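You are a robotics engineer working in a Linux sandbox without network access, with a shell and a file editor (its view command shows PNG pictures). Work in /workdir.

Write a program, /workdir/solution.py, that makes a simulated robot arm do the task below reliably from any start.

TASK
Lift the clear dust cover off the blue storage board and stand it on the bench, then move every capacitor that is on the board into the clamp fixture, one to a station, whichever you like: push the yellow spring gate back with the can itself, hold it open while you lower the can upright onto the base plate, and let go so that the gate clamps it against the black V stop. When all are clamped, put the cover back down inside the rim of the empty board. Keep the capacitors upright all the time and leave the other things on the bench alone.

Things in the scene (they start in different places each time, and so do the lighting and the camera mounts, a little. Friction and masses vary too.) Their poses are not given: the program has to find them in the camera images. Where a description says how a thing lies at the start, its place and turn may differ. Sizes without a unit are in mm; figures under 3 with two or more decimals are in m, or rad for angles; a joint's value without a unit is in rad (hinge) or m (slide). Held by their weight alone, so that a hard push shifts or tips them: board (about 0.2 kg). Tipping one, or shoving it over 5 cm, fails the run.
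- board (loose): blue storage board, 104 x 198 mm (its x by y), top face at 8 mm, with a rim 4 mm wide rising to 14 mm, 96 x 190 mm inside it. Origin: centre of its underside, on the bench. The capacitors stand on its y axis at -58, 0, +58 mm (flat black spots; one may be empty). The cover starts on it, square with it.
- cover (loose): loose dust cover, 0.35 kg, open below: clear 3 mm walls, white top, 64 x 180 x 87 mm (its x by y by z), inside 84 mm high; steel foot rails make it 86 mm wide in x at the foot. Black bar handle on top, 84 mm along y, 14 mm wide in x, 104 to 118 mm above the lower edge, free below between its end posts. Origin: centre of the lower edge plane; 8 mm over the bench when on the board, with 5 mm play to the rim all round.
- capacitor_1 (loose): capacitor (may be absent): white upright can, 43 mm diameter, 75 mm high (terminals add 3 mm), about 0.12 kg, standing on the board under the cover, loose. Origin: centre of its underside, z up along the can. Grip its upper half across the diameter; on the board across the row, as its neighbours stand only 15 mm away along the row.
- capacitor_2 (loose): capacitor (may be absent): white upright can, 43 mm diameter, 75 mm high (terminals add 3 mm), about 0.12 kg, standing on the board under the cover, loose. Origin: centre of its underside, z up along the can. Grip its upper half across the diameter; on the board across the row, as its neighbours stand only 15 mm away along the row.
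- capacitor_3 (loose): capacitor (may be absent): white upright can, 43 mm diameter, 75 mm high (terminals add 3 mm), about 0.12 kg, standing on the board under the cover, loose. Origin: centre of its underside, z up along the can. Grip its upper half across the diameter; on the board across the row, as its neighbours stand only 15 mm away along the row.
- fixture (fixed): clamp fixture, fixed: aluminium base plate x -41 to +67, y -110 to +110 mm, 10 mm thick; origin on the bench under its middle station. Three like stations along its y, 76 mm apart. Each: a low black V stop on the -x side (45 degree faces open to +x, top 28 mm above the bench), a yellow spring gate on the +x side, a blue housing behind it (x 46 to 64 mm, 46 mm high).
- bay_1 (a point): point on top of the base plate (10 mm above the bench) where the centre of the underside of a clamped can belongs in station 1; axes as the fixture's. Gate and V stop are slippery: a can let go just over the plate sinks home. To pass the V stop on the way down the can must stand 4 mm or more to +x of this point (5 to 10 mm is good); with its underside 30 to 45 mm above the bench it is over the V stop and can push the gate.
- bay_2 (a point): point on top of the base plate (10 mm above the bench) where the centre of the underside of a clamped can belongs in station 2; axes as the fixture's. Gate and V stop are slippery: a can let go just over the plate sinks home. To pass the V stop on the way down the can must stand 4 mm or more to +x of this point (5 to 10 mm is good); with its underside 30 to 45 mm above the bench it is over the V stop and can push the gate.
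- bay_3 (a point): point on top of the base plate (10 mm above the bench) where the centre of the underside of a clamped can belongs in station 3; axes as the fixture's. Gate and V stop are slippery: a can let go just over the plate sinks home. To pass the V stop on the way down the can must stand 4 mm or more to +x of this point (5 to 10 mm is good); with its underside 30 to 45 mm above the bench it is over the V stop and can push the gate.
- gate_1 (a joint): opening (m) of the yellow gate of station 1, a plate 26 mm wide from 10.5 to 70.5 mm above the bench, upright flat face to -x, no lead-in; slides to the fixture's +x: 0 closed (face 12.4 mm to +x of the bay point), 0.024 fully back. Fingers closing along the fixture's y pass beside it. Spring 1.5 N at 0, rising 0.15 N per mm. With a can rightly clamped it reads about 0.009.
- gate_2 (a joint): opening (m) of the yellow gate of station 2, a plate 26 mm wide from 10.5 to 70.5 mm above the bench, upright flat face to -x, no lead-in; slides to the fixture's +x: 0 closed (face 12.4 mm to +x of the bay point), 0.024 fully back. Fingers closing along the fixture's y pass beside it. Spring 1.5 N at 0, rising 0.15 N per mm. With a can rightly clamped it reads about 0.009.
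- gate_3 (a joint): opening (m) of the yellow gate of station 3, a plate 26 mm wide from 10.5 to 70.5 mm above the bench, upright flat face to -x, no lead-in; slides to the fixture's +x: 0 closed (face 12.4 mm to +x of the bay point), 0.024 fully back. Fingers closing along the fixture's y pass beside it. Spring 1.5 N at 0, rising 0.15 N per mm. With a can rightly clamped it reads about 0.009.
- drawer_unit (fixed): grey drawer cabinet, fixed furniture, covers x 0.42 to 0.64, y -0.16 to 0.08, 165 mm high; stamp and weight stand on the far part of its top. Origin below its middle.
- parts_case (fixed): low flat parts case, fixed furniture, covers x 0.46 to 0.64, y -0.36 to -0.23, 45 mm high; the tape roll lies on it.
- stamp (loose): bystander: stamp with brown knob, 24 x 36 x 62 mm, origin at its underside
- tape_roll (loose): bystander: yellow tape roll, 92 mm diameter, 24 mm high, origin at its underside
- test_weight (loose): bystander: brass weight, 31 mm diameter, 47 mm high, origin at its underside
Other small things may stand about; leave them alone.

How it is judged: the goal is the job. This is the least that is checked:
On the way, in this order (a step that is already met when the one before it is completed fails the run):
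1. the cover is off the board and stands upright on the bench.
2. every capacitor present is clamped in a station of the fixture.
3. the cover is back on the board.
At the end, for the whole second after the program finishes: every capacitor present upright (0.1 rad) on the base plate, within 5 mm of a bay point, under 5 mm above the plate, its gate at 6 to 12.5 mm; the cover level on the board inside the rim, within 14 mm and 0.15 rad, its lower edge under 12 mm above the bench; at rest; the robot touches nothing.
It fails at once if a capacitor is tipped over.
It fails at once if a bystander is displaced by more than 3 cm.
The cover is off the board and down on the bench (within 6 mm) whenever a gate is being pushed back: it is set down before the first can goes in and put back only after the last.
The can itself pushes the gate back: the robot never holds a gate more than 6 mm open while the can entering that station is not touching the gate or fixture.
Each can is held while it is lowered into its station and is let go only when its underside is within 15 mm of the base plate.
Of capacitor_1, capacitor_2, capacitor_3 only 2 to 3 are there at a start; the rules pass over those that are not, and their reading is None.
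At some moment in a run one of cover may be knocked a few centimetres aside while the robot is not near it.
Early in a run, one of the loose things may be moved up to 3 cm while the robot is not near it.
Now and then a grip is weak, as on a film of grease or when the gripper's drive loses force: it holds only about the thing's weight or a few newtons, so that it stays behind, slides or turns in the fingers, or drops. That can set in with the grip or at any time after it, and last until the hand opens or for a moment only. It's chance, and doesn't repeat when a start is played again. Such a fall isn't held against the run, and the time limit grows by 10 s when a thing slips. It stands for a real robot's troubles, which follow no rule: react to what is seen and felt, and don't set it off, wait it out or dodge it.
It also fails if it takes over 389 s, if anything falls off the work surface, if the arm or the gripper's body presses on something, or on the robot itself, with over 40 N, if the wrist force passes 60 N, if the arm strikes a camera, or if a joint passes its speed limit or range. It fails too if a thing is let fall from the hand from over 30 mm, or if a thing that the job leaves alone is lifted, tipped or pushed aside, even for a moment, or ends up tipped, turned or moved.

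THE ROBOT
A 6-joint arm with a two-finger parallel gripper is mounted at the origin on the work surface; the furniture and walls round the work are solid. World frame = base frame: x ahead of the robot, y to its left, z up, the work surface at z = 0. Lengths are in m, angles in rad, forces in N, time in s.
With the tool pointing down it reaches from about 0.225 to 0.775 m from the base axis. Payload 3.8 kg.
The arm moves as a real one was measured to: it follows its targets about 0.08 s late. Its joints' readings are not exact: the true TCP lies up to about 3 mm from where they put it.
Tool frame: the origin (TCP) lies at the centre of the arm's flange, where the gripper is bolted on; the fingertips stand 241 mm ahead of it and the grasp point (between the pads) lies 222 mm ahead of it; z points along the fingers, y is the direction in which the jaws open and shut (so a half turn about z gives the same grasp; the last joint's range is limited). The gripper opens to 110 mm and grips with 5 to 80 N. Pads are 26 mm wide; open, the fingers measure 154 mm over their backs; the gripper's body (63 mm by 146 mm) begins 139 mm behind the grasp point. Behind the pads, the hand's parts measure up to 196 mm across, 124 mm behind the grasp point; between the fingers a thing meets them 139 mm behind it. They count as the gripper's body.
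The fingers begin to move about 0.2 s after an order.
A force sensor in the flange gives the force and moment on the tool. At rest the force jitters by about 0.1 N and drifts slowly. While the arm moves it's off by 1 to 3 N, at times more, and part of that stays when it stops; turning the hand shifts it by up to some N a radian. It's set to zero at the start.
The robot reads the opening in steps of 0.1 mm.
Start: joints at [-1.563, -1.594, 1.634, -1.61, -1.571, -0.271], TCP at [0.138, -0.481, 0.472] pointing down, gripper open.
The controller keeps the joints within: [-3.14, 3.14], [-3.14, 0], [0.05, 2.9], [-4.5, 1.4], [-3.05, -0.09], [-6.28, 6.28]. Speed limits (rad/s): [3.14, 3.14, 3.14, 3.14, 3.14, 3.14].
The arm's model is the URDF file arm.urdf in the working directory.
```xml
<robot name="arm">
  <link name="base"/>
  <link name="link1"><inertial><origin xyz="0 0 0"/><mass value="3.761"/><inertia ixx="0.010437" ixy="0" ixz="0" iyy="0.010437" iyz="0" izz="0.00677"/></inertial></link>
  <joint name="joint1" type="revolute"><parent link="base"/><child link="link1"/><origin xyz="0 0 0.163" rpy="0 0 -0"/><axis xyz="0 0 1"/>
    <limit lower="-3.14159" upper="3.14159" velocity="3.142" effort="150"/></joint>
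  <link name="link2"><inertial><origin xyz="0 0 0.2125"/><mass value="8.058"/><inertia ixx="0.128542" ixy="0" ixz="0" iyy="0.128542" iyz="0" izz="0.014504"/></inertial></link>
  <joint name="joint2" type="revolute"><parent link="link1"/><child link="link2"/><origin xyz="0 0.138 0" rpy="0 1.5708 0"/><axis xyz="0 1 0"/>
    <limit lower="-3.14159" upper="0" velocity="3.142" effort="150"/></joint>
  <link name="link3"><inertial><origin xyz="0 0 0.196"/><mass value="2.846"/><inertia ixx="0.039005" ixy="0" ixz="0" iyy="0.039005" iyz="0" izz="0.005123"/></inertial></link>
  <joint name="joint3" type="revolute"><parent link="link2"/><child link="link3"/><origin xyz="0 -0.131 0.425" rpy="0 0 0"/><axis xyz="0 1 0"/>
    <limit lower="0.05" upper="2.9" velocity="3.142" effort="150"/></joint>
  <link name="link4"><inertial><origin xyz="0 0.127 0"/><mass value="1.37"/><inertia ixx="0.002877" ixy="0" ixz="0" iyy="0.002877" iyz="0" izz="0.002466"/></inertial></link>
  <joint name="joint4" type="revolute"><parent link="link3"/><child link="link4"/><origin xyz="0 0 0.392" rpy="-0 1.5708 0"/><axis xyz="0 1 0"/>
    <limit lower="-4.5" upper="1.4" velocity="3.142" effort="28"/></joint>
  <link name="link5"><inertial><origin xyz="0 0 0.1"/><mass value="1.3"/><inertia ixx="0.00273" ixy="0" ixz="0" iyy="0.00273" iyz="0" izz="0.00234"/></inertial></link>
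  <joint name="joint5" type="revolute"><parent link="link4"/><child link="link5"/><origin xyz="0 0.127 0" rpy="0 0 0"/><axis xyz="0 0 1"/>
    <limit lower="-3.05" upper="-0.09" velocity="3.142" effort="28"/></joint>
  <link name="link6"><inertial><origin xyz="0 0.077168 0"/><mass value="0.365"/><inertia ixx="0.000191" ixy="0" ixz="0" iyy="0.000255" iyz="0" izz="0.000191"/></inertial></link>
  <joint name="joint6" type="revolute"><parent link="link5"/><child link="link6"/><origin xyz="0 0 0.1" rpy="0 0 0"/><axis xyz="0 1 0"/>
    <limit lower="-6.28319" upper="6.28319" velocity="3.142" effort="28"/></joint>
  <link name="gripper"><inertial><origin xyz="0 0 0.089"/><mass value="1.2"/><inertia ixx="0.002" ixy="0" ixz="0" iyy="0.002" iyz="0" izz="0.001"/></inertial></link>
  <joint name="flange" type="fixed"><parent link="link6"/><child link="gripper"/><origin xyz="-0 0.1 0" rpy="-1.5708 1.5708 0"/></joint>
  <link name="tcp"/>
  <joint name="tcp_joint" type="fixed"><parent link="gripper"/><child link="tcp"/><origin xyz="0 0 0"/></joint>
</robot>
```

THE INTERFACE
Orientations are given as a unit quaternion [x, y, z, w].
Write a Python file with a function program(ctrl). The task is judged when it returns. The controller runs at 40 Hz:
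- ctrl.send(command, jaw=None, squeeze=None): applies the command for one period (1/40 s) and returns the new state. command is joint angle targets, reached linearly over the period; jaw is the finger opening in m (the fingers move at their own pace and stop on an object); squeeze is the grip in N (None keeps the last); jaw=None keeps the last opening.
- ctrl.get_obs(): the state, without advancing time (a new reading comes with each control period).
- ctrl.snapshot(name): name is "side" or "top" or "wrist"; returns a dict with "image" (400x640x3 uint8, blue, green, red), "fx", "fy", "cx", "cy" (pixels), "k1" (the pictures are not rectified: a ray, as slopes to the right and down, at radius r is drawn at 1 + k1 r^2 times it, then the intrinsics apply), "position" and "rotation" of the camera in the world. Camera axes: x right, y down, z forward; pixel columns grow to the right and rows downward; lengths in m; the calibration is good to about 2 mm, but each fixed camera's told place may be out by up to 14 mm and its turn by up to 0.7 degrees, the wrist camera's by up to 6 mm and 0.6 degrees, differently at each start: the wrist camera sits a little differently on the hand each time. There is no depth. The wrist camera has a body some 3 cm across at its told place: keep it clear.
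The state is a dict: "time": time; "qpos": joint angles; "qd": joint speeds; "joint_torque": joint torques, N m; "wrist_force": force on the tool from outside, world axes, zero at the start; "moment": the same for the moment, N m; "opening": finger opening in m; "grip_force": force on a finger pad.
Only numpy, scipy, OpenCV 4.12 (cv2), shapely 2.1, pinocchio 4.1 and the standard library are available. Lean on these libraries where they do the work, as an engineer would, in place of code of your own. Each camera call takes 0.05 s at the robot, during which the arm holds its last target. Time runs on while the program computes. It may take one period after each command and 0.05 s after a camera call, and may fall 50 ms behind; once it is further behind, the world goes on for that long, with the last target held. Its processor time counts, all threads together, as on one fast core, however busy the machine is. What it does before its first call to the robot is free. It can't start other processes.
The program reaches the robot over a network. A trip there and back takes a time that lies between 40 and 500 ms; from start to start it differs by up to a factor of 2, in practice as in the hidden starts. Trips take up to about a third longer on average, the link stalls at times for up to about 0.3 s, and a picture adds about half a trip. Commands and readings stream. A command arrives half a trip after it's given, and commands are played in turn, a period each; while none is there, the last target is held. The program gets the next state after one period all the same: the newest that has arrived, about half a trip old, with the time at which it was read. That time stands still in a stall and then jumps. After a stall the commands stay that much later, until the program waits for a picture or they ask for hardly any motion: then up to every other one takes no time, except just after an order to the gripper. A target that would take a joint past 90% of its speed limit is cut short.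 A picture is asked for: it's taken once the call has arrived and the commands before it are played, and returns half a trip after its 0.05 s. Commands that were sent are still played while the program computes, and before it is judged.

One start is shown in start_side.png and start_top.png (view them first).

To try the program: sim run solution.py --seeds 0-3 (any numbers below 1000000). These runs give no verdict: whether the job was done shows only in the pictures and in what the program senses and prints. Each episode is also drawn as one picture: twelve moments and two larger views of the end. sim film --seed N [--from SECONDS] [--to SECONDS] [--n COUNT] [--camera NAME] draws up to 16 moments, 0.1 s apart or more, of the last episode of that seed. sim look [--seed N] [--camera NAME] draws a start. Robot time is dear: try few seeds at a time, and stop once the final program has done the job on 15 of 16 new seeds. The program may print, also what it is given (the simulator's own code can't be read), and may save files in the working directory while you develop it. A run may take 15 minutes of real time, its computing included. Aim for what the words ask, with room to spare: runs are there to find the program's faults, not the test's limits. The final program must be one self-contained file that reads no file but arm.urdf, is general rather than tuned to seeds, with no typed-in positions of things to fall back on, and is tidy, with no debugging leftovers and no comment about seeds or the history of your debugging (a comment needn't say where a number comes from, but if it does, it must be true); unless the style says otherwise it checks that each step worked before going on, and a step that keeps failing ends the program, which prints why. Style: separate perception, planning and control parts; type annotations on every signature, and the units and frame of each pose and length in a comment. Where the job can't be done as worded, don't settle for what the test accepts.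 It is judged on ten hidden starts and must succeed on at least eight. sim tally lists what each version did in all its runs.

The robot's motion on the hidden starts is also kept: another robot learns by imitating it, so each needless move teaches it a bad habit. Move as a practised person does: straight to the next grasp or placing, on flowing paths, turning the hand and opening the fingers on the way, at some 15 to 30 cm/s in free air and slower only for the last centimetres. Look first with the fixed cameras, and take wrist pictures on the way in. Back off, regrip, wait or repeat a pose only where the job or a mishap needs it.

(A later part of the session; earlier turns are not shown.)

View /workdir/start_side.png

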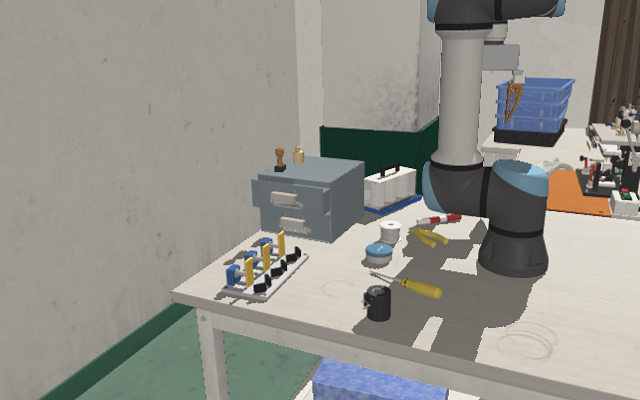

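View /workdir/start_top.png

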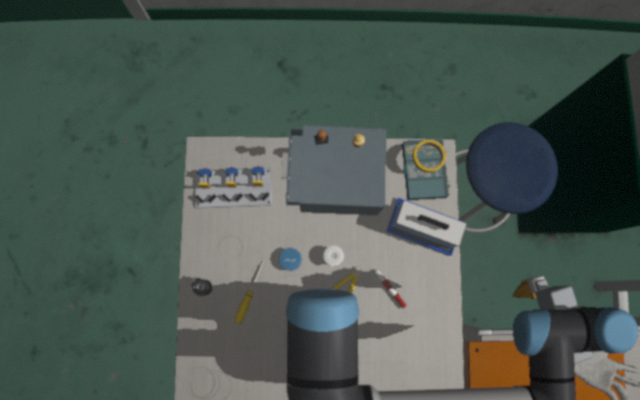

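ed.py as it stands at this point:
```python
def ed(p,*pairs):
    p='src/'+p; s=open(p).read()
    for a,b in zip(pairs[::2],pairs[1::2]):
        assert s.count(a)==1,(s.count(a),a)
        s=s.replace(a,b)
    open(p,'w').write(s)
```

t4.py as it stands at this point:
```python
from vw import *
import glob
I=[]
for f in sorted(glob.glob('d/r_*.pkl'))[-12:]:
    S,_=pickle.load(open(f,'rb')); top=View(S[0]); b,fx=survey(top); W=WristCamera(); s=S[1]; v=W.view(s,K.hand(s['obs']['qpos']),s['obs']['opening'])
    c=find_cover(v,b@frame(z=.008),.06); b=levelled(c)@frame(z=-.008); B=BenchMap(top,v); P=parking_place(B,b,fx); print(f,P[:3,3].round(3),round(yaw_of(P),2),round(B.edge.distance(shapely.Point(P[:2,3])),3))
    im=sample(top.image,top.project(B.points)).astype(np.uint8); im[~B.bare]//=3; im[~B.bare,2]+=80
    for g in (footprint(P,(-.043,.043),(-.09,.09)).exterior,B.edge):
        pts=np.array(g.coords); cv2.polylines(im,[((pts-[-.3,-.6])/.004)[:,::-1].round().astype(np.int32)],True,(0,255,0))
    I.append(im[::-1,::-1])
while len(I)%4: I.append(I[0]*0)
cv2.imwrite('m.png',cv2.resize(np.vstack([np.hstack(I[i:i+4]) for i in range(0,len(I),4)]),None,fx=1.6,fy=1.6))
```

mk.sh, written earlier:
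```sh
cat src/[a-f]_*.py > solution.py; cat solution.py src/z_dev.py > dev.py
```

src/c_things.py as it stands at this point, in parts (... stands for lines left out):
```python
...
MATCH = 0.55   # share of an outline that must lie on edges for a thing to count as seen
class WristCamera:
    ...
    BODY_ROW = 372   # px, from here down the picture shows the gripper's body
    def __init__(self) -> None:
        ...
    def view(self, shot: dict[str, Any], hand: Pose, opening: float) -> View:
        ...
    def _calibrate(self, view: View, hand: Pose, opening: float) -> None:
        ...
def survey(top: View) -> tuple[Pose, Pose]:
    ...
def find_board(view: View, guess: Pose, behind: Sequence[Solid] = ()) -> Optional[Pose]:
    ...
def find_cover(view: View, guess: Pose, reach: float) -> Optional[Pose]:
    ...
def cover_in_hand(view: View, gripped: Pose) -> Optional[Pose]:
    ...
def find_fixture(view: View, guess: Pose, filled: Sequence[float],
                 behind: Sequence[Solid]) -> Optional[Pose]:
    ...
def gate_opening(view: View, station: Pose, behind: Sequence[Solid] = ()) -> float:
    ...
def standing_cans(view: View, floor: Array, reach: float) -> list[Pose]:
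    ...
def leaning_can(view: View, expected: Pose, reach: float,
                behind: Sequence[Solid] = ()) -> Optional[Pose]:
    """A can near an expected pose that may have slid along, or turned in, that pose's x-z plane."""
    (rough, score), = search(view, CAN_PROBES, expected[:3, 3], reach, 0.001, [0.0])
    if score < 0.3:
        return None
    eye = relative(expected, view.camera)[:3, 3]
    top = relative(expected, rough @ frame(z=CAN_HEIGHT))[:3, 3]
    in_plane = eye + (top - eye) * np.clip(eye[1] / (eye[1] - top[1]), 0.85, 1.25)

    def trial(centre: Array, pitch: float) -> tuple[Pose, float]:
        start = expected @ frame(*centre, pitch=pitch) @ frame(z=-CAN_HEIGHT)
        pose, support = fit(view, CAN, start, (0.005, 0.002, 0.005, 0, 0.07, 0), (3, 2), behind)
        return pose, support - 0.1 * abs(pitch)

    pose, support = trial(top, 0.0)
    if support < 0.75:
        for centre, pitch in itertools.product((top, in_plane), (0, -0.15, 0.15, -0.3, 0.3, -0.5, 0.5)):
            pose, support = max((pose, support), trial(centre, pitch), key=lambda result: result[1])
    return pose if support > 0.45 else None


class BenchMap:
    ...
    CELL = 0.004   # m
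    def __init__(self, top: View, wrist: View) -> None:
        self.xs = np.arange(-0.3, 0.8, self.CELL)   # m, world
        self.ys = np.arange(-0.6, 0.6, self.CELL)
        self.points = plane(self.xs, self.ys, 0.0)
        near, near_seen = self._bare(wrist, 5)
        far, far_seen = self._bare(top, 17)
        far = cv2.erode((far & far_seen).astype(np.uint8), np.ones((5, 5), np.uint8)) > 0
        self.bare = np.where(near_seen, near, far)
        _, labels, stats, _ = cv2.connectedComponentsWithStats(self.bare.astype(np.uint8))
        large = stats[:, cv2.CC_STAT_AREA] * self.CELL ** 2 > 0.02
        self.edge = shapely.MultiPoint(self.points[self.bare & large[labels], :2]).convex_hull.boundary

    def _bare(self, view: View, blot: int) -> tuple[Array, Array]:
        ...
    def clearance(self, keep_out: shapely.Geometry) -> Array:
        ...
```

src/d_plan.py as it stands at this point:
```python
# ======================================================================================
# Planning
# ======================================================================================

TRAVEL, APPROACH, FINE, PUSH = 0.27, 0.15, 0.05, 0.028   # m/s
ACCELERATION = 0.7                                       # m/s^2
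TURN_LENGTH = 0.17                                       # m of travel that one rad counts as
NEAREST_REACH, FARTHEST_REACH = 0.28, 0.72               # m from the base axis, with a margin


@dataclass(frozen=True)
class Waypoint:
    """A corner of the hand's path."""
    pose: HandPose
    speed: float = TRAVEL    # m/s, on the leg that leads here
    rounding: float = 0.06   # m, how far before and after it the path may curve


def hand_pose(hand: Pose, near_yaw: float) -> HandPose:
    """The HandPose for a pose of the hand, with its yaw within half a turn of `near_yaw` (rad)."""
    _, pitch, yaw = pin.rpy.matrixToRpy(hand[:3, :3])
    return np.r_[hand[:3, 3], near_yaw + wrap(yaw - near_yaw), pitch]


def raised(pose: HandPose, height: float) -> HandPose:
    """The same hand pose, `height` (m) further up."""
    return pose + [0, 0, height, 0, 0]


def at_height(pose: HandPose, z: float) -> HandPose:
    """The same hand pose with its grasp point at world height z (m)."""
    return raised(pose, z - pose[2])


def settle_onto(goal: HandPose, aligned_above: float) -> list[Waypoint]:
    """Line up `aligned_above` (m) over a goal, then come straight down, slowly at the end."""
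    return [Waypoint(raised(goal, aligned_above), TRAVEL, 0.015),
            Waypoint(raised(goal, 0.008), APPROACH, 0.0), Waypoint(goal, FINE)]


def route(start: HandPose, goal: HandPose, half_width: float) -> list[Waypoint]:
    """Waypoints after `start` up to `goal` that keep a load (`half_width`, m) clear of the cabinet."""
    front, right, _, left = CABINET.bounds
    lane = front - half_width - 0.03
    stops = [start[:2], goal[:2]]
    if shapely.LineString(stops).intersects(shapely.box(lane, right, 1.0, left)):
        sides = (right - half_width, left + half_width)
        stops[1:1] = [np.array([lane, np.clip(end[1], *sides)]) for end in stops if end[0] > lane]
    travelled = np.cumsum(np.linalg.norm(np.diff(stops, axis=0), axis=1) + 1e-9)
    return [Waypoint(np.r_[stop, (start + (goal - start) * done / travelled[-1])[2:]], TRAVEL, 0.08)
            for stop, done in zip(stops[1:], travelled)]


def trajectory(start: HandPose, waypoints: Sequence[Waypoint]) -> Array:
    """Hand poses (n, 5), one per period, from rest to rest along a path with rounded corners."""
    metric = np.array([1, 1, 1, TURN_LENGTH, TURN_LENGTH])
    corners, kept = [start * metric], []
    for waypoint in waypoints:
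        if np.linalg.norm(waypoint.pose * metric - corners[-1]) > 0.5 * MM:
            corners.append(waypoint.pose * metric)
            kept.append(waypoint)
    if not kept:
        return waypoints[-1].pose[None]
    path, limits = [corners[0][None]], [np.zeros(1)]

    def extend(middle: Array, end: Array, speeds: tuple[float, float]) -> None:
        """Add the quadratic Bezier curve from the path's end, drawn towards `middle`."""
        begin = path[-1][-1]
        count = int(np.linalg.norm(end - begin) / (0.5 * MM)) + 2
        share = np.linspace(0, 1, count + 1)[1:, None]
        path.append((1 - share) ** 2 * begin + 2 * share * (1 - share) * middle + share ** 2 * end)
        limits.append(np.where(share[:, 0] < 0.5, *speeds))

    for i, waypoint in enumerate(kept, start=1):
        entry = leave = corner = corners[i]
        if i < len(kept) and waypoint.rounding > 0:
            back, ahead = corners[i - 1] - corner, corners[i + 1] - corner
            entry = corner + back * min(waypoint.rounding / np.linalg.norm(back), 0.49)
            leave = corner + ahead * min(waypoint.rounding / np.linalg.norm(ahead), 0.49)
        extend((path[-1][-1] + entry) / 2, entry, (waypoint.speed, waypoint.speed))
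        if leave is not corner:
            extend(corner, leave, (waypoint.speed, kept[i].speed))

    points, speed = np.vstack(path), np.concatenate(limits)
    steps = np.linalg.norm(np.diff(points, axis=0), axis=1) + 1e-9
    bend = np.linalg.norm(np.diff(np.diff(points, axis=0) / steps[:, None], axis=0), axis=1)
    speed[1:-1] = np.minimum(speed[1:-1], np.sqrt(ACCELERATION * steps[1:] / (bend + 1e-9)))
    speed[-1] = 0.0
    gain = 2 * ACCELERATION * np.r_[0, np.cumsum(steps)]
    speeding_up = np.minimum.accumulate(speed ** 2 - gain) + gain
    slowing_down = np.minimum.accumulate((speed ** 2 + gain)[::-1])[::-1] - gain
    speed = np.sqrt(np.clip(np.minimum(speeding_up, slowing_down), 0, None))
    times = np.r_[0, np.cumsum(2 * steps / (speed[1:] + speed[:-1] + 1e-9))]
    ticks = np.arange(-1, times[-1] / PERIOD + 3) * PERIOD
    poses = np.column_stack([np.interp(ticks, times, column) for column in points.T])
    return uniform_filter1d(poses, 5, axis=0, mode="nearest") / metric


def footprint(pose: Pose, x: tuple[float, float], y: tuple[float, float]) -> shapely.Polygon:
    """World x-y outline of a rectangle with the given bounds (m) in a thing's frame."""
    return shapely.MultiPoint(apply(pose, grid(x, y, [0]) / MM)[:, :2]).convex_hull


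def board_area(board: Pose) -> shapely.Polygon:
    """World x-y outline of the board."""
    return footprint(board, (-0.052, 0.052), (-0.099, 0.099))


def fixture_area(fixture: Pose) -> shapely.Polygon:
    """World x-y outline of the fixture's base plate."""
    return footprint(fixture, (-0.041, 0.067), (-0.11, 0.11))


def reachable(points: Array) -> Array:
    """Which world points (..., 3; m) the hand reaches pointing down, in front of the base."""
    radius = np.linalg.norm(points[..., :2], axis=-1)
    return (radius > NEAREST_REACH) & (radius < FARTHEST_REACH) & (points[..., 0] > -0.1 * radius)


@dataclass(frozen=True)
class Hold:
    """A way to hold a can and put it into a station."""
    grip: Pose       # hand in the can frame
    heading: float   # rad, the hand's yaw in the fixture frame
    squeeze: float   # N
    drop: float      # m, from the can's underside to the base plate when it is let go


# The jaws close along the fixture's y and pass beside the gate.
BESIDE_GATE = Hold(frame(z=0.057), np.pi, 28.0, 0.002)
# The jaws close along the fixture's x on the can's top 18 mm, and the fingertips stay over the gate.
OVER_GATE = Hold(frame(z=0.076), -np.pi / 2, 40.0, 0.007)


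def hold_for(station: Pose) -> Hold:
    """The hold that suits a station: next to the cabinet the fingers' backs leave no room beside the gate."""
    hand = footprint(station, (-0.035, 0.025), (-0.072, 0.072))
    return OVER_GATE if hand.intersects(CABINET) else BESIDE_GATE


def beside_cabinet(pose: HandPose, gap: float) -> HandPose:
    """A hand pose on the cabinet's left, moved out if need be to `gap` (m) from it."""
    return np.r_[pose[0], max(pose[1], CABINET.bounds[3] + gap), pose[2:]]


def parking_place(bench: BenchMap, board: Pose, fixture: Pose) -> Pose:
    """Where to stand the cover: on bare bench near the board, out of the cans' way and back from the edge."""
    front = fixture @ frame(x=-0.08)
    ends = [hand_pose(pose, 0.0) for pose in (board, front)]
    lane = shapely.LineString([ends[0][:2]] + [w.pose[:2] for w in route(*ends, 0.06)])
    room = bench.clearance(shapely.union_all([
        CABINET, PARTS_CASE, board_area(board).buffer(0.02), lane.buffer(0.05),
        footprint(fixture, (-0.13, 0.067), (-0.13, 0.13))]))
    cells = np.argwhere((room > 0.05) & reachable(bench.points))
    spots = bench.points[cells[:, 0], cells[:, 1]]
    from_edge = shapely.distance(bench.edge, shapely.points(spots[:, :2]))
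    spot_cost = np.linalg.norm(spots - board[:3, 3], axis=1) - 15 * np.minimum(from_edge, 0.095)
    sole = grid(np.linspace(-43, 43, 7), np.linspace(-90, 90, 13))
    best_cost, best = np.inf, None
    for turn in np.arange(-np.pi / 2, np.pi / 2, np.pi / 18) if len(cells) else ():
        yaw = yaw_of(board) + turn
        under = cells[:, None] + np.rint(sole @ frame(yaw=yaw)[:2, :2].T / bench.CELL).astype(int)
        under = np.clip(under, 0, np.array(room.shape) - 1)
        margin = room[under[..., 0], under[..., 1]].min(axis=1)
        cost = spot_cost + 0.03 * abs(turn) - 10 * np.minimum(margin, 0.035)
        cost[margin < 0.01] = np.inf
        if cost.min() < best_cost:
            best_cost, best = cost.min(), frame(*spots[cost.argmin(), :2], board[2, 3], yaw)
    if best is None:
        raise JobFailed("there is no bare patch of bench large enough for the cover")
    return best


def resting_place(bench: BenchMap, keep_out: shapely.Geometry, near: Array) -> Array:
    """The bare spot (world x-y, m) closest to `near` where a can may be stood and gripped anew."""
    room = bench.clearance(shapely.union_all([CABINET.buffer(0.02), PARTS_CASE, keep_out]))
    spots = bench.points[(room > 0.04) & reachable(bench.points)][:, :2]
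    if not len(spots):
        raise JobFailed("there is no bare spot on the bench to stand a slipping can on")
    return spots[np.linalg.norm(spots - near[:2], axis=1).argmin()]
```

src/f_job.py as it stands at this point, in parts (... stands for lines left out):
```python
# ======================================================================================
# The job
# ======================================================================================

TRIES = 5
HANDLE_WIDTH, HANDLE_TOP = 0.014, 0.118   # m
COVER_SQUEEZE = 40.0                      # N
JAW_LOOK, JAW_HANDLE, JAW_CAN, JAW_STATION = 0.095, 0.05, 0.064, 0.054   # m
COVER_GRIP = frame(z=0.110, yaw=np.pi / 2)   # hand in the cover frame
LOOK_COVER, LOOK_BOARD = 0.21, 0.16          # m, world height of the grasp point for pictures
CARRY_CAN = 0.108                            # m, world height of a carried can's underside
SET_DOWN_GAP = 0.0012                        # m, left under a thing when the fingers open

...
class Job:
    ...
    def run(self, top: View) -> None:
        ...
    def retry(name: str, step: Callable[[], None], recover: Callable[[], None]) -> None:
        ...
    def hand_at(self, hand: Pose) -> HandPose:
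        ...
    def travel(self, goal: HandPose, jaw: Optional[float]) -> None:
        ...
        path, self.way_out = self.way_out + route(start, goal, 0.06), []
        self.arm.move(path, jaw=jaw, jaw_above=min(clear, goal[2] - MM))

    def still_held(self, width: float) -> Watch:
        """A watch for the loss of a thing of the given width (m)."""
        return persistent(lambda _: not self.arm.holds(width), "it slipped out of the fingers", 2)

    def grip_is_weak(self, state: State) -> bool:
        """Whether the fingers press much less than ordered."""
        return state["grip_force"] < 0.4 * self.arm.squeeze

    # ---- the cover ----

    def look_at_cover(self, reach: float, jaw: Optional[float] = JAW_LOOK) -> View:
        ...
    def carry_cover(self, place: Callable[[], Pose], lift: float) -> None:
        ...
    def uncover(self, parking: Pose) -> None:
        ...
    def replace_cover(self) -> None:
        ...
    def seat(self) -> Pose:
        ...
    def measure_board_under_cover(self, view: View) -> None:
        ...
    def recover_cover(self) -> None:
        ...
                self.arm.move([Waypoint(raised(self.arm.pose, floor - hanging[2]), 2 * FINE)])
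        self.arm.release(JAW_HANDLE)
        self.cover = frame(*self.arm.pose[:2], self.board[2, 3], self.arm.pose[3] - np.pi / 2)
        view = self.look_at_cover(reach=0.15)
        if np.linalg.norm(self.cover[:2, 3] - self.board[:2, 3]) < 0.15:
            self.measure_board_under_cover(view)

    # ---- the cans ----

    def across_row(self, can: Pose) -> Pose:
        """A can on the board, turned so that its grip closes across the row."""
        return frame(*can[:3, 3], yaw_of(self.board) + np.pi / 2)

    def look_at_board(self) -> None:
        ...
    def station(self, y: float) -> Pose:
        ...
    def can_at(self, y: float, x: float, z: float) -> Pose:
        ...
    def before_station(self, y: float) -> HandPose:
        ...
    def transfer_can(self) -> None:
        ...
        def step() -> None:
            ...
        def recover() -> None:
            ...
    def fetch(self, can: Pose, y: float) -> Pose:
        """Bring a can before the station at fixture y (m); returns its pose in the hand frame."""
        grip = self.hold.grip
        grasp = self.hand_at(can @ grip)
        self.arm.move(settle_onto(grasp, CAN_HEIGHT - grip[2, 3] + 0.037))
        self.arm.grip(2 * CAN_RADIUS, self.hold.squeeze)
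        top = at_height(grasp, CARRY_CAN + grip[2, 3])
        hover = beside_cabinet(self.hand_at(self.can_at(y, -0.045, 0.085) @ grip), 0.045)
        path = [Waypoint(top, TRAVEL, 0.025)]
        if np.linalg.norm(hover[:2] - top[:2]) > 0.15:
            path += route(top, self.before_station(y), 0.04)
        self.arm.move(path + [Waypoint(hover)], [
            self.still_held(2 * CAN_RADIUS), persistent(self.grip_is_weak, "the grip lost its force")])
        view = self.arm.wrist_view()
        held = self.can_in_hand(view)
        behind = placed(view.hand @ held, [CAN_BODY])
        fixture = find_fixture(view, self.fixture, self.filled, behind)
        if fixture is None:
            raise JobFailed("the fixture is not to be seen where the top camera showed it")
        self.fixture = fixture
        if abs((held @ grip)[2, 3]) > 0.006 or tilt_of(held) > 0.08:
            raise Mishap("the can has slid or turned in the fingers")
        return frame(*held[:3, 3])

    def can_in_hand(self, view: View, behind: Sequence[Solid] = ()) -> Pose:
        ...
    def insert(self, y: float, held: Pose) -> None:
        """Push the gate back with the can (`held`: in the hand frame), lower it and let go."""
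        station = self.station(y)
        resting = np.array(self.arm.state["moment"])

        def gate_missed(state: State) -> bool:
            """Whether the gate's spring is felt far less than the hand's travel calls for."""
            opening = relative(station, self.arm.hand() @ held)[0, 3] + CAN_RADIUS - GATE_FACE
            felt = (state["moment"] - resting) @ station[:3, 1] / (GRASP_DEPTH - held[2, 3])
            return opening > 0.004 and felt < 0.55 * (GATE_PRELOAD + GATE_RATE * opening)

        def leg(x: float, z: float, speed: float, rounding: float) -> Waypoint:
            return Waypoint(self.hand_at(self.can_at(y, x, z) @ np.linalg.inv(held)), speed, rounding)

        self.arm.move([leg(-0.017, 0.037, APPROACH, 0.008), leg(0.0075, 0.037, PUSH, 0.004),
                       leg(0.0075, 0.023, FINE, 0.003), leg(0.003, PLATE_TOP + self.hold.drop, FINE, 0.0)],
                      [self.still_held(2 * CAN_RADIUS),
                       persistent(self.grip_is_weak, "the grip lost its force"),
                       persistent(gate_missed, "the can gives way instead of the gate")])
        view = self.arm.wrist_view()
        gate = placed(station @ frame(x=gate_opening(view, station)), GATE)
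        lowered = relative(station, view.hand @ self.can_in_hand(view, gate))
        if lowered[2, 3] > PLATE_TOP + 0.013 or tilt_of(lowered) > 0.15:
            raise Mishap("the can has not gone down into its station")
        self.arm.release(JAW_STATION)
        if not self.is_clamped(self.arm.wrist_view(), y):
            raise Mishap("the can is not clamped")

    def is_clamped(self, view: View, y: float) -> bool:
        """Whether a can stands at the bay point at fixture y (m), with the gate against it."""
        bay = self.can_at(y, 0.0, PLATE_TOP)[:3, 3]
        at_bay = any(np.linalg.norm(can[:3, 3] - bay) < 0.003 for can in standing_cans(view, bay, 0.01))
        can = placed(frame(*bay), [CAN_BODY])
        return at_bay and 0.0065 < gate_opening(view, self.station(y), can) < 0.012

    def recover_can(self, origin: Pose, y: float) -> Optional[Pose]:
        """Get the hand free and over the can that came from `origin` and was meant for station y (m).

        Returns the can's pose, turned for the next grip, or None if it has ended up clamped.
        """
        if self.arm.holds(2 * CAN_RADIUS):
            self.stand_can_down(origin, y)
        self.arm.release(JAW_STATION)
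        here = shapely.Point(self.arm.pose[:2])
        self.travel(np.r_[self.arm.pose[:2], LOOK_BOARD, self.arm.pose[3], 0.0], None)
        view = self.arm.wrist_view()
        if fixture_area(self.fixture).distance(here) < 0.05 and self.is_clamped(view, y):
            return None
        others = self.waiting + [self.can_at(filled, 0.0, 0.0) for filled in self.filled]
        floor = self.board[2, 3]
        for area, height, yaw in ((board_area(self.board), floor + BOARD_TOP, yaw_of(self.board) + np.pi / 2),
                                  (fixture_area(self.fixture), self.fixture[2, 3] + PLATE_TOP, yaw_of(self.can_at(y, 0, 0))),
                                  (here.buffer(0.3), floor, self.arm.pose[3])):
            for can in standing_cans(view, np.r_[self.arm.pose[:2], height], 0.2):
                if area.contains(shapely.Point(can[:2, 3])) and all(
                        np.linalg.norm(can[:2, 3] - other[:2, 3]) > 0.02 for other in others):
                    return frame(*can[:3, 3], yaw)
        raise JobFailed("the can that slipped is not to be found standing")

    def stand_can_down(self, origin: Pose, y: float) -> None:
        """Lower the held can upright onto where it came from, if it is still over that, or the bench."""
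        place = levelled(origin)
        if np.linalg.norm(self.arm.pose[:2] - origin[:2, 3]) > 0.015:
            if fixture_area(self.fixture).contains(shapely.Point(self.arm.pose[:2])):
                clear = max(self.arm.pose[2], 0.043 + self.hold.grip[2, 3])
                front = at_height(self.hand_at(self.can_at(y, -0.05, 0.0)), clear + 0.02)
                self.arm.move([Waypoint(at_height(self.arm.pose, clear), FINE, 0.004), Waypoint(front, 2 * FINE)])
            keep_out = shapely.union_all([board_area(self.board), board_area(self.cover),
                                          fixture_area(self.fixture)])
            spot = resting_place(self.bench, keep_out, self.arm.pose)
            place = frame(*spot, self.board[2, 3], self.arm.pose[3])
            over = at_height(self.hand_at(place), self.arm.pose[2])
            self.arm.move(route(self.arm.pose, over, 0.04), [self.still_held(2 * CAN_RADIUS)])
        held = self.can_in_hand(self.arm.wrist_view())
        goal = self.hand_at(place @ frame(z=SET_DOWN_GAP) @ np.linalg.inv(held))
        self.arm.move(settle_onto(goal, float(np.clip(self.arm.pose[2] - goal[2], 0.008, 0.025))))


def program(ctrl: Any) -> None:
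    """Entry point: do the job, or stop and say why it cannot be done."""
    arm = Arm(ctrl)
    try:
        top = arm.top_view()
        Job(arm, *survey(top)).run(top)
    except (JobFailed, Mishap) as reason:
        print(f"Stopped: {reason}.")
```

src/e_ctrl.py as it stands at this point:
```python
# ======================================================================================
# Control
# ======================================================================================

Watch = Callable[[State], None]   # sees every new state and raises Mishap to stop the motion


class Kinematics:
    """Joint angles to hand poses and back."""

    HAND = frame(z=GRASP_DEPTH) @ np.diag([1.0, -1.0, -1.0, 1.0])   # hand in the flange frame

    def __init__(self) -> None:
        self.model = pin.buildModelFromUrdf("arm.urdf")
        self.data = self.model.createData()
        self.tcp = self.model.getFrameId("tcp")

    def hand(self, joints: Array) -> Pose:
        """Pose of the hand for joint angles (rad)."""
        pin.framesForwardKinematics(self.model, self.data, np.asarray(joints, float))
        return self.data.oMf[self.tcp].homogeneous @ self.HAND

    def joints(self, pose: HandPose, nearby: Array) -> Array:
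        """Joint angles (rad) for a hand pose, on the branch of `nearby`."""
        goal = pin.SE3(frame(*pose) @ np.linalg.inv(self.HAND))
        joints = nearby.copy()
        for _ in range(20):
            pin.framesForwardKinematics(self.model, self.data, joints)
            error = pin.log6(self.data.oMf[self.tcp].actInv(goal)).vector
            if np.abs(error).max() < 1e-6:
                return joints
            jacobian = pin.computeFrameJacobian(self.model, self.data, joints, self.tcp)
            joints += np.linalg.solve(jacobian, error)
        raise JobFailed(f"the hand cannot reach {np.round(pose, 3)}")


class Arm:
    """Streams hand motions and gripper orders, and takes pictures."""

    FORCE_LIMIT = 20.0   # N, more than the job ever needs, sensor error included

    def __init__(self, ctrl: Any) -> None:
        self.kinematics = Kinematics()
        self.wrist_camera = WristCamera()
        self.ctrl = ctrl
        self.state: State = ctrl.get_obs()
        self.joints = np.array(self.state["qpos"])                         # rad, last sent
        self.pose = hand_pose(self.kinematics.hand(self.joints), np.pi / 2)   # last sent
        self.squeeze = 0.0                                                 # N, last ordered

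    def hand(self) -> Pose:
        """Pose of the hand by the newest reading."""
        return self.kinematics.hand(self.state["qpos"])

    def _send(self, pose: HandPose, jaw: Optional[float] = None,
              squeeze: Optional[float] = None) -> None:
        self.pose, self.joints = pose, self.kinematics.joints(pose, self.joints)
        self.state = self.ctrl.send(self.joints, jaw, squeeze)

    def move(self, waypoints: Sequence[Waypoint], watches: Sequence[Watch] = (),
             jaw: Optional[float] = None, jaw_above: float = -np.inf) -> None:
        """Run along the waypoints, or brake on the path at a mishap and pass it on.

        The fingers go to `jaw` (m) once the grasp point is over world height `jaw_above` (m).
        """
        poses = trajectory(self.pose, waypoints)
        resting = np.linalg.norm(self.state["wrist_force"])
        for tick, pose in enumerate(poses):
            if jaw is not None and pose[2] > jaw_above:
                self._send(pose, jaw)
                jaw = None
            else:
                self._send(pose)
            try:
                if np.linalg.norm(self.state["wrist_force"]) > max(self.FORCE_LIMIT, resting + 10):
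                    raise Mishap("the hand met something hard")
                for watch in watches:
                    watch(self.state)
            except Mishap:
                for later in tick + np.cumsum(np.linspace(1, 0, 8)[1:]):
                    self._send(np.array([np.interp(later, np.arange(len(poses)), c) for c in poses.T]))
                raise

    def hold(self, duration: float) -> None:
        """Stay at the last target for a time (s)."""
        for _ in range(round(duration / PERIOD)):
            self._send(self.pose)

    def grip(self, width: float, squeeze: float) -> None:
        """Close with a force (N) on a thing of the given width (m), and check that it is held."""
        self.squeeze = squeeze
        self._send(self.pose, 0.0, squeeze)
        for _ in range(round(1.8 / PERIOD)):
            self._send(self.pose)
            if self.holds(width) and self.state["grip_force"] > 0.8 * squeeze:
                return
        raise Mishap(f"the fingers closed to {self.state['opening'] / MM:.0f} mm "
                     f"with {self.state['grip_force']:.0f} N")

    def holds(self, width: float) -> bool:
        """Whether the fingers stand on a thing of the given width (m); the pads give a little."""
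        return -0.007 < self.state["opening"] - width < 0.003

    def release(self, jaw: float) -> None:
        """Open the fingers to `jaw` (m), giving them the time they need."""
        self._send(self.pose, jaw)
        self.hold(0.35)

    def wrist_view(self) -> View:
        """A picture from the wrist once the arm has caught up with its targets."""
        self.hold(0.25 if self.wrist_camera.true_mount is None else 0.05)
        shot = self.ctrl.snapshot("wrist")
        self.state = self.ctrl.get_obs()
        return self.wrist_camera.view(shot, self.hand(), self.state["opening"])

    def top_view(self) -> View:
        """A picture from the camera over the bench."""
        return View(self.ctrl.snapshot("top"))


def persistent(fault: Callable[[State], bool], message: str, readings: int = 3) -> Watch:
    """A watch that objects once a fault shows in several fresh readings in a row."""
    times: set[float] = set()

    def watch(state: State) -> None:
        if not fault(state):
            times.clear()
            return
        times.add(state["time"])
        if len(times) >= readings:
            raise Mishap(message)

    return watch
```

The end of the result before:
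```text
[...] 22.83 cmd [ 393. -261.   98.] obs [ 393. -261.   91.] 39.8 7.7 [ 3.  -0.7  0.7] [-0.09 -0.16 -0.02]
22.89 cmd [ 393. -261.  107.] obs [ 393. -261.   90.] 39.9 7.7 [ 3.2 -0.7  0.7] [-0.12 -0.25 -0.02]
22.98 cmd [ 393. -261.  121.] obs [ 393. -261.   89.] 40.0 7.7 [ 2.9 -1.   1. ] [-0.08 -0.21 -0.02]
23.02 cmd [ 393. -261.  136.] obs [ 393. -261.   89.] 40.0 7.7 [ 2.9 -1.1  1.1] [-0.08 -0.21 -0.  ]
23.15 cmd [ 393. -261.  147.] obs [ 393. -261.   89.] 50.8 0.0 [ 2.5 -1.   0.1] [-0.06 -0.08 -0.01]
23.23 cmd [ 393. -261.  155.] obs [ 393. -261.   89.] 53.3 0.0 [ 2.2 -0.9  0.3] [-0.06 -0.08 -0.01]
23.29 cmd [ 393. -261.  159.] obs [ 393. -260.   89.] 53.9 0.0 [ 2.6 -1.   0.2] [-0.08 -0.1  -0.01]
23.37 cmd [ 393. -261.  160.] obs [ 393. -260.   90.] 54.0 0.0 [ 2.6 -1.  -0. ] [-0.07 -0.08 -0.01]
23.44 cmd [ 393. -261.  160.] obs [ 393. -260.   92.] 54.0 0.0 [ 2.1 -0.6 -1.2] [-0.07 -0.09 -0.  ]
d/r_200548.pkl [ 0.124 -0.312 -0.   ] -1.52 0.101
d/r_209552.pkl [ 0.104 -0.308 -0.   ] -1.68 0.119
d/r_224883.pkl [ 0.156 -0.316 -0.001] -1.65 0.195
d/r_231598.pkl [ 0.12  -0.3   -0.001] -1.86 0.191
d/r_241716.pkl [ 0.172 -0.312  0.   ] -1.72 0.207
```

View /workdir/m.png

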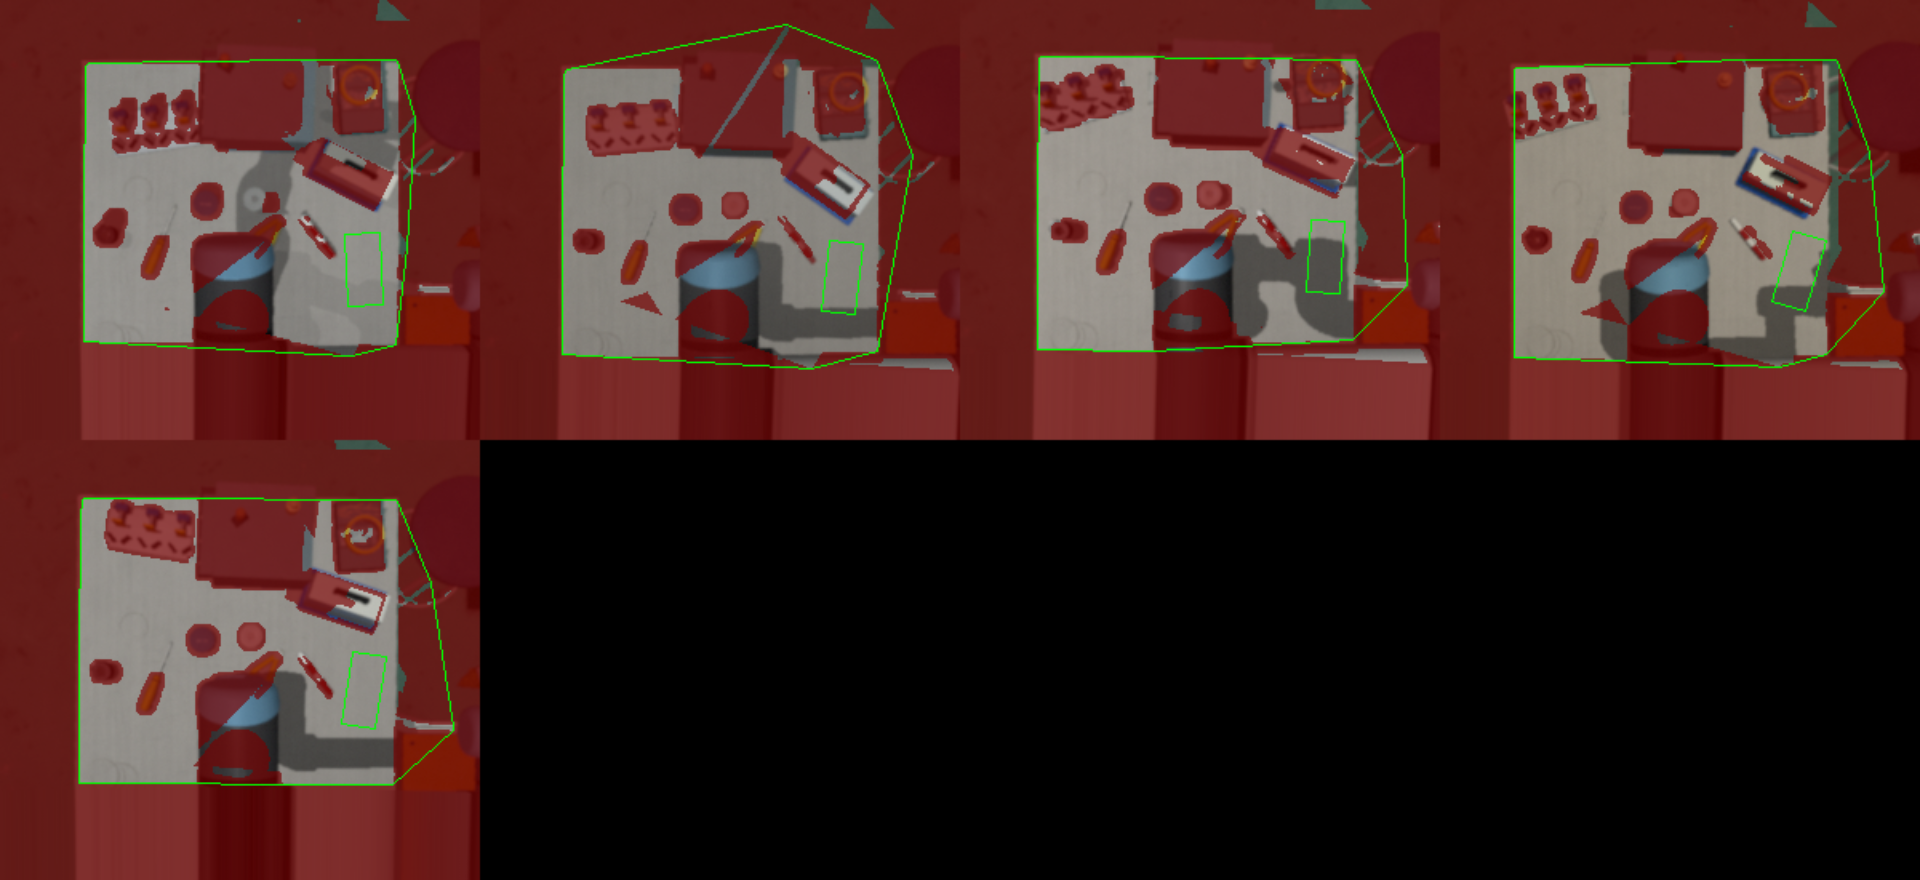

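```bash
cd /workdir; python3 - <<'E'
from ed import ed
ed('c_things.py','''        _, labels, stats, _ = cv2.connectedComponentsWithStats(self.bare.astype(np.uint8))
        large = stats[:, cv2.CC_STAT_AREA] * self.CELL ** 2 > 0.02
        self.edge = shapely.MultiPoint(self.points[self.bare & large[labels], :2]).convex_hull.boundary
''','''        broad = cv2.morphologyEx(self.bare.astype(np.uint8), cv2.MORPH_OPEN, np.ones((13, 13), np.uint8))
        _, labels, stats, _ = cv2.connectedComponentsWithStats(broad)
        large = stats[:, cv2.CC_STAT_AREA] * self.CELL ** 2 > 0.02
        self.edge = shapely.multipoints(self.points[(broad > 0) & large[labels], :2]).convex_hull.boundary
''',
'''        return pose, support - 0.1 * abs(pitch)

    pose, support = trial(top, 0.0)
    if support < 0.75:
''','''        return pose, support - 0.3 * abs(pitch)

    pose, support = trial(top, 0.0)
    if support < MATCH or np.linalg.norm(top[:2]) > 0.0025:
''','    return pose if support > 0.45 else None','    return pose if support > 0.4 else None')
ed('d_plan.py','half_width - 0.03','half_width - 0.02',
'''def settle_onto(goal: HandPose, aligned_above: float) -> list[Waypoint]:
    """Line up `aligned_above` (m) over a goal, then come straight down, slowly at the end."""
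    return [Waypoint(raised(goal, aligned_above), TRAVEL, 0.015),
            Waypoint(raised(goal, 0.008), APPROACH, 0.0), Waypoint(goal, FINE)]
''','''def settle_onto(start: HandPose, goal: HandPose, aligned_above: float) -> list[Waypoint]:
    """Line up `aligned_above` (m) over a goal, then come straight down, slowly at the end."""
    over = raised(goal, aligned_above)
    path = [Waypoint(over, TRAVEL, 0.015), Waypoint(raised(goal, 0.008), APPROACH, 0.0)]
    if start[2] < over[2]:
        if np.linalg.norm(start[:2] - goal[:2]) < 0.005 and abs(start[3] - goal[3]) < 0.1:
            path = [waypoint for waypoint in path if waypoint.pose[2] < start[2]]
        else:
            path.insert(0, Waypoint(at_height(start, over[2]), APPROACH, 0.008))
    return path + [Waypoint(goal, FINE)]
''','[CABINET.buffer(0.02), PARTS_CASE, keep_out]','[CABINET, PARTS_CASE, keep_out]',
'''def resting_place(''','''def roomy_heading(bench: BenchMap, spot: Array, preferred: float) -> float:
    """The hand's yaw (rad), near a preferred one, that leaves the fingers room at a spot (world x-y, m)."""
    room = bench.clearance(PARTS_CASE)

    def cost(yaw: float) -> float:
        hand = frame(*spot, 0.0, yaw)
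        tips = apply(hand, grid([0], [-45, 45], [0]))
        rows, columns = np.searchsorted(bench.xs, tips[:, 0]), np.searchsorted(bench.ys, tips[:, 1])
        overlap = footprint(hand, (-0.025, 0.025), (-0.08, 0.08)).intersection(CABINET).area
        return 1e5 * overlap - 100 * min(room[rows, columns].min(), 0.02) + abs(yaw - preferred)

    return min(preferred + np.linspace(-np.pi / 2, np.pi / 2, 13), key=cost)


def resting_place(''')
s=open('src/f_job.py').read()
a=s.index('    def grip_is_weak'); b=s.index('    # ---- the cans ----')
s=s[:a]+'''    def firmly_held(self, matters: Callable[[], bool] = lambda: True) -> Watch:
        """A watch for the fingers pressing clearly less than ordered, for as long as that matters."""
        return persistent(lambda state: state["grip_force"] < 0.75 * self.arm.squeeze and matters(),
                          "the grip lost its force")

    # ---- the cover ----

    def look_at_cover(self, reach: float, jaw: Optional[float] = JAW_LOOK) -> View:
        """Go over the cover and measure it; it may lie up to `reach` (m) from where it was."""
        guess = levelled(self.cover)
        for _ in range(3):
            self.travel(at_height(self.hand_at(guess @ COVER_GRIP), LOOK_COVER), jaw)
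            view = self.arm.wrist_view()
            cover = find_cover(view, guess, reach)
            if cover is not None:
                self.cover = cover
                return view
            yaws = yaw_of(guess) + np.arange(-np.pi / 2, np.pi / 2, 0.09)
            (guess, _), = search(view, COVER_PROBES, guess[:3, 3], 0.2, 0.003, yaws)
        raise JobFailed("the cover is not to be found standing near where it was")

    def carry_cover(self, place: Pose, lift: float) -> None:
        """Take the cover up to world height `lift` (m, its lower edge), stand it at a place, let go."""
        grasp = self.hand_at(self.cover @ COVER_GRIP)
        self.arm.move(settle_onto(self.arm.pose, grasp, 0.04), jaw=JAW_HANDLE)
        self.arm.grip(HANDLE_WIDTH, COVER_SQUEEZE)
        top = at_height(grasp, lift + COVER_GRIP[2, 3])
        hover = raised(self.hand_at(place @ COVER_GRIP), 0.045)
        # Once the cover is under way, the nearest safe place for it is the one it is going to.
        rising = self.firmly_held(lambda: np.allclose(self.arm.pose[:2], grasp[:2], atol=0.1 * MM))
        self.arm.move([Waypoint(top, TRAVEL, 0.03), *route(top, at_height(hover, top[2]), 0.1),
                       Waypoint(hover)], [self.still_held(HANDLE_WIDTH), rising])
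        held = cover_in_hand(self.arm.wrist_view(), np.linalg.inv(COVER_GRIP))
        if held is None or not self.arm.holds(HANDLE_WIDTH):
            raise Mishap("the cover is not seen in the hand")
        goal = self.hand_at(place @ frame(z=SET_DOWN_GAP) @ np.linalg.inv(held))
        self.arm.move(settle_onto(self.arm.pose, goal, 0.018), [self.firmly_held()])
        self.arm.release(JAW_HANDLE)
        self.cover = place

    def cover_stands_at(self, place: Pose, within: float) -> bool:
        """Whether the cover, as last measured, stands flat and `within` (m) of a place."""
        offset = relative(place, self.cover)
        return np.abs(offset[:2, 3]).max() < within and offset[2, 3] < 0.004 and tilt_of(offset) < 0.03

    def uncover(self, parking: Pose) -> None:
        """Lift the cover over the cans and stand it on the bench."""
        if not self.cover_stands_at(parking, 0.03):
            self.carry_cover(parking, lift=BOARD_TOP + CAN_HEIGHT + 0.055)
            cover = find_cover(self.arm.wrist_view(), parking, 0.03)
            if cover is None:
                raise Mishap("the cover is not seen where it was put")
            self.cover = cover
            if not self.cover_stands_at(parking, 0.03):
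                raise Mishap("the cover does not stand flat on the bench")
        self.way_out = [Waypoint(at_height(self.arm.pose, max(self.arm.pose[2], 0.19)), TRAVEL, 0.035)]

    def replace_cover(self) -> None:
        """Stand the cover inside the board's rim, back off and check it from above."""
        if not self.cover_stands_at(self.seat(), 0.007):
            self.carry_cover(self.seat(), lift=0.09)
        self.measure_board_under_cover(self.look_at_cover(reach=0.03, jaw=None))
        if not self.cover_stands_at(self.seat(), 0.007):
            raise Mishap("the cover is not seated inside the rim")

    def seat(self) -> Pose:
        """The cover's place on the board, turned the way nearer to how it stands now."""
        turn = yaw_of(relative(self.board, self.cover))
        return self.board @ frame(z=BOARD_TOP, yaw=turn - wrap(turn, np.pi))

    def measure_board_under_cover(self, view: View) -> None:
        """Update the board's pose, if the cover is near it and enough of it shows."""
        if np.linalg.norm(self.cover[:2, 3] - self.board[:2, 3]) < 0.15:
            board = find_board(view, self.board, placed(self.cover, COVER_BULK))
            self.board = self.board if board is None else board

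    def recover_cover(self) -> None:
        """Put the cover down if it is still held, open the hand and find the cover again."""
        x, y, _, yaw, _ = self.arm.pose
        floor = self.board[2, 3] + BOARD_TOP * board_area(self.board).contains(shapely.Point(x, y))
        self.cover = frame(x, y, floor, yaw - np.pi / 2)
        if self.arm.holds(HANDLE_WIDTH):
            view = self.arm.wrist_view()
            held = cover_in_hand(view, np.linalg.inv(COVER_GRIP))
            if held is not None and self.arm.holds(HANDLE_WIDTH):
                gap = (view.hand @ held)[2, 3] - floor - SET_DOWN_GAP
                self.arm.move([Waypoint(raised(self.arm.pose, -max(gap, 0.0)), 2 * FINE)])
        self.arm.release(JAW_HANDLE)
        view = self.arm.wrist_view()
        cover = find_cover(view, self.cover, 0.15)
        if cover is None:
            view = self.look_at_cover(reach=0.15)
        else:
            self.cover = cover
        if self.arm.pose[2] > LOOK_BOARD:
            self.measure_board_under_cover(view)

'''+s[b:]
a=s.index('    def recover_can'); b=s.index('def program')
s=s[:a]+'''    def recover_can(self, origin: Pose, y: float) -> Optional[Pose]:
        """Free the hand and find the can that came from `origin` and was meant for station y (m).

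        Returns the can's pose, turned for the next grip, or None if it has ended up clamped.
        """
        if self.arm.holds(2 * CAN_RADIUS):
            self.stand_can_down(origin, y)
        self.arm.release(JAW_STATION)
        for height in (None, LOOK_BOARD + 0.04, LOOK_BOARD + 0.12):
            if height is not None:
                self.travel(np.r_[self.arm.pose[:2], height, self.arm.pose[3], 0.0], None)
            view = self.arm.wrist_view()
            if self.is_clamped(view, y):
                return None
            can = self.stray_can(view, y)
            if can is not None:
                return can
        raise JobFailed("the can that slipped is not to be found standing")

    def stray_can(self, view: View, y: float) -> Optional[Pose]:
        """The can near the hand that is neither waiting nor clamped, turned for a grip."""
        others = self.waiting + [self.station(filled) for filled in self.filled]
        board, plate = board_area(self.board), fixture_area(self.fixture)

        def strays(height: float) -> list[Pose]:
            return [can for can in standing_cans(view, np.r_[self.arm.pose[:2], height], 0.2)
                    if all(np.linalg.norm(can[:2, 3] - other[:2, 3]) > 0.025 for other in others)]

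        for can in strays(self.board[2, 3]):
            spot = shapely.Point(can[:2, 3])
            if board.distance(spot) < 0.005:
                return next(map(self.across_row, strays(self.board[2, 3] + BOARD_TOP)), None)
            if plate.distance(spot) > 0.005:
                return frame(*can[:3, 3], roomy_heading(self.bench, can[:2, 3], self.arm.pose[3]))
        return leaning_can(view, self.can_at(y, -0.015, PLATE_TOP + 0.009), 0.035)

    def stand_can_down(self, origin: Pose, y: float) -> None:
        """Lower the held can upright onto where it came from, if it is still over that, or the bench."""
        place, grip = levelled(origin), self.hold.grip
        at_fixture = fixture_area(self.fixture).distance(shapely.Point(self.arm.pose[:2])) < 0.01
        if at_fixture or np.linalg.norm(self.arm.pose[:2] - origin[:2, 3]) > 0.005:
            start, path = self.arm.pose, []
            if at_fixture:
                clear = at_height(start, max(start[2], 0.043 + grip[2, 3]))
                start = beside_cabinet(self.hand_at(self.can_at(y, -0.05, 0.07) @ grip), 0.045)
                start[2] = max(start[2], clear[2])
                path = [Waypoint(clear, FINE, 0.004), Waypoint(start, 2 * FINE, 0.02)]
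            keep_out = shapely.union_all([board_area(self.board), board_area(self.cover).buffer(0.03),
                                          fixture_area(self.fixture)])
            spot = resting_place(self.bench, keep_out, start)
            place = frame(*spot, self.board[2, 3], roomy_heading(self.bench, spot, start[3]))
            over = self.hand_at(place @ frame(z=0.04) @ grip)
            if not at_fixture:
                path = [Waypoint(at_height(start, CARRY_CAN + grip[2, 3]), TRAVEL, 0.02)]
                start = path[0].pose
            path += [Waypoint(at_height(over, start[2]), TRAVEL, 0.025), Waypoint(over)]
            self.arm.move(path, [self.still_held(2 * CAN_RADIUS)])
        view = self.arm.wrist_view()
        held = self.can_in_hand(view)
        if (view.hand @ held)[2, 3] > place[2, 3] + 0.004 or tilt_of(view.hand @ held) > 0.1:
            goal = self.hand_at(place @ frame(z=SET_DOWN_GAP) @ np.linalg.inv(held))
            self.arm.move(settle_onto(self.arm.pose, goal, min(0.02, self.arm.pose[2] - goal[2])))


'''+s[b:]
open('src/f_job.py','w').write(s)
ed('f_job.py','COVER_SQUEEZE = 40.0','COVER_SQUEEZE = 30.0',
'settle_onto(grasp, CAN_HEIGHT','settle_onto(self.arm.pose, grasp, CAN_HEIGHT',
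'''[Waypoint(hover)], [
            self.still_held(2 * CAN_RADIUS), persistent(self.grip_is_weak, "the grip lost its force")])''','''[Waypoint(hover)], [self.still_held(2 * CAN_RADIUS), self.firmly_held()])''',
'''        self.arm.move([leg(-0.017, 0.037, APPROACH, 0.008), leg(0.0075, 0.037, PUSH, 0.004),
                       leg(0.0075, 0.023, FINE, 0.003), leg(0.003, PLATE_TOP + self.hold.drop, FINE, 0.0)],
                      [self.still_held(2 * CAN_RADIUS),
                       persistent(self.grip_is_weak, "the grip lost its force"),
                       persistent(gate_missed, "the can gives way instead of the gate")])
''','''        path = [leg(-0.017, 0.037, APPROACH, 0.008), leg(0.0075, 0.037, PUSH, 0.004),
                leg(0.0075, 0.023, FINE, 0.003), leg(0.003, PLATE_TOP + self.hold.drop, FINE, 0.0)]
        try:
            self.arm.move(path, [self.still_held(2 * CAN_RADIUS), self.firmly_held(),
                                 persistent(gate_missed, "the can gives way instead of the gate")])
        except Mishap as mishap:
            print(f"clamping a can: {mishap}; looking whether it is down all the same")
''',
'''        if lowered[2, 3] > PLATE_TOP + 0.013 or tilt_of(lowered) > 0.15:''','''        if lowered[2, 3] > PLATE_TOP + 0.012 or lowered[0, 3] < -0.005 or tilt_of(lowered) > 0.15:''',
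'< 0.003 for can in standing','< 0.0045 for can in standing')
ed('e_ctrl.py','self.hold(0.35)','self.hold(0.4)')
E
sh mk.sh; python3 t4.py; sim run dev.py --seeds 106,3,4,5
```

```text
d/r_200548.pkl [ 0.124 -0.304 -0.   ] -1.87 0.098
d/r_209552.pkl [ 0.104 -0.296 -0.   ] -1.85 0.099
d/r_224883.pkl [ 0.084 -0.3   -0.001] -1.82 0.095
d/r_231598.pkl [ 0.112 -0.296 -0.001] -1.86 0.094
d/r_241716.pkl [ 0.168 -0.308  0.   ] -1.54 0.099
seed 106: ran (63.78 s, 0.41 s of it while the program computed)
  peaks (forces smoothed over 0.04 s; joint_speed as a share of its limit): {'wrist_N': 5.66, 'joint_speed': 0.54}
  printed:
    id 200548
    62.3 Done: 3 capacitors are clamped and the cover is back.
seed 3: ran (54.12 s, 1.08 s of it while the program computed)
  peaks (forces smoothed over 0.04 s; joint_speed as a share of its limit): {'wrist_N': 5.75, 'joint_speed': 0.49}
  printed:
    id 239203
    14.2 clamping a can: the grip lost its force
    52.6 Done: 2 capacitors are clamped and the cover is back.
seed 4: ran (66.78 s, 0.59 s of it while the program computed)
  peaks (forces smoothed over 0.04 s; joint_speed as a share of its limit): {'wrist_N': 6.07, 'joint_speed': 0.55}
  printed:
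    id 235429
    65.2 Done: 3 capacitors are clamped and the cover is back.
seed 5: ran (60.78 s, 0.84 s of it while the program computed)
  peaks (forces smoothed over 0.04 s; joint_speed as a share of its limit): {'wrist_N': 5.24, 'joint_speed': 0.54}
  printed:
    id 212361
    23.3 clamping a can: the can is not clamped
    59.2 Done: 2 capacitors are clamped and the cover is back.
seed 3 drawn, picture: /workdir/pics/film_16_3.png
seed 4 drawn, picture: /workdir/pics/film_16_4.png
seed 5 drawn, picture: /workdir/pics/film_16_5.png
seed 106 drawn, picture: /workdir/pics/film_16_106.png
4 run
```

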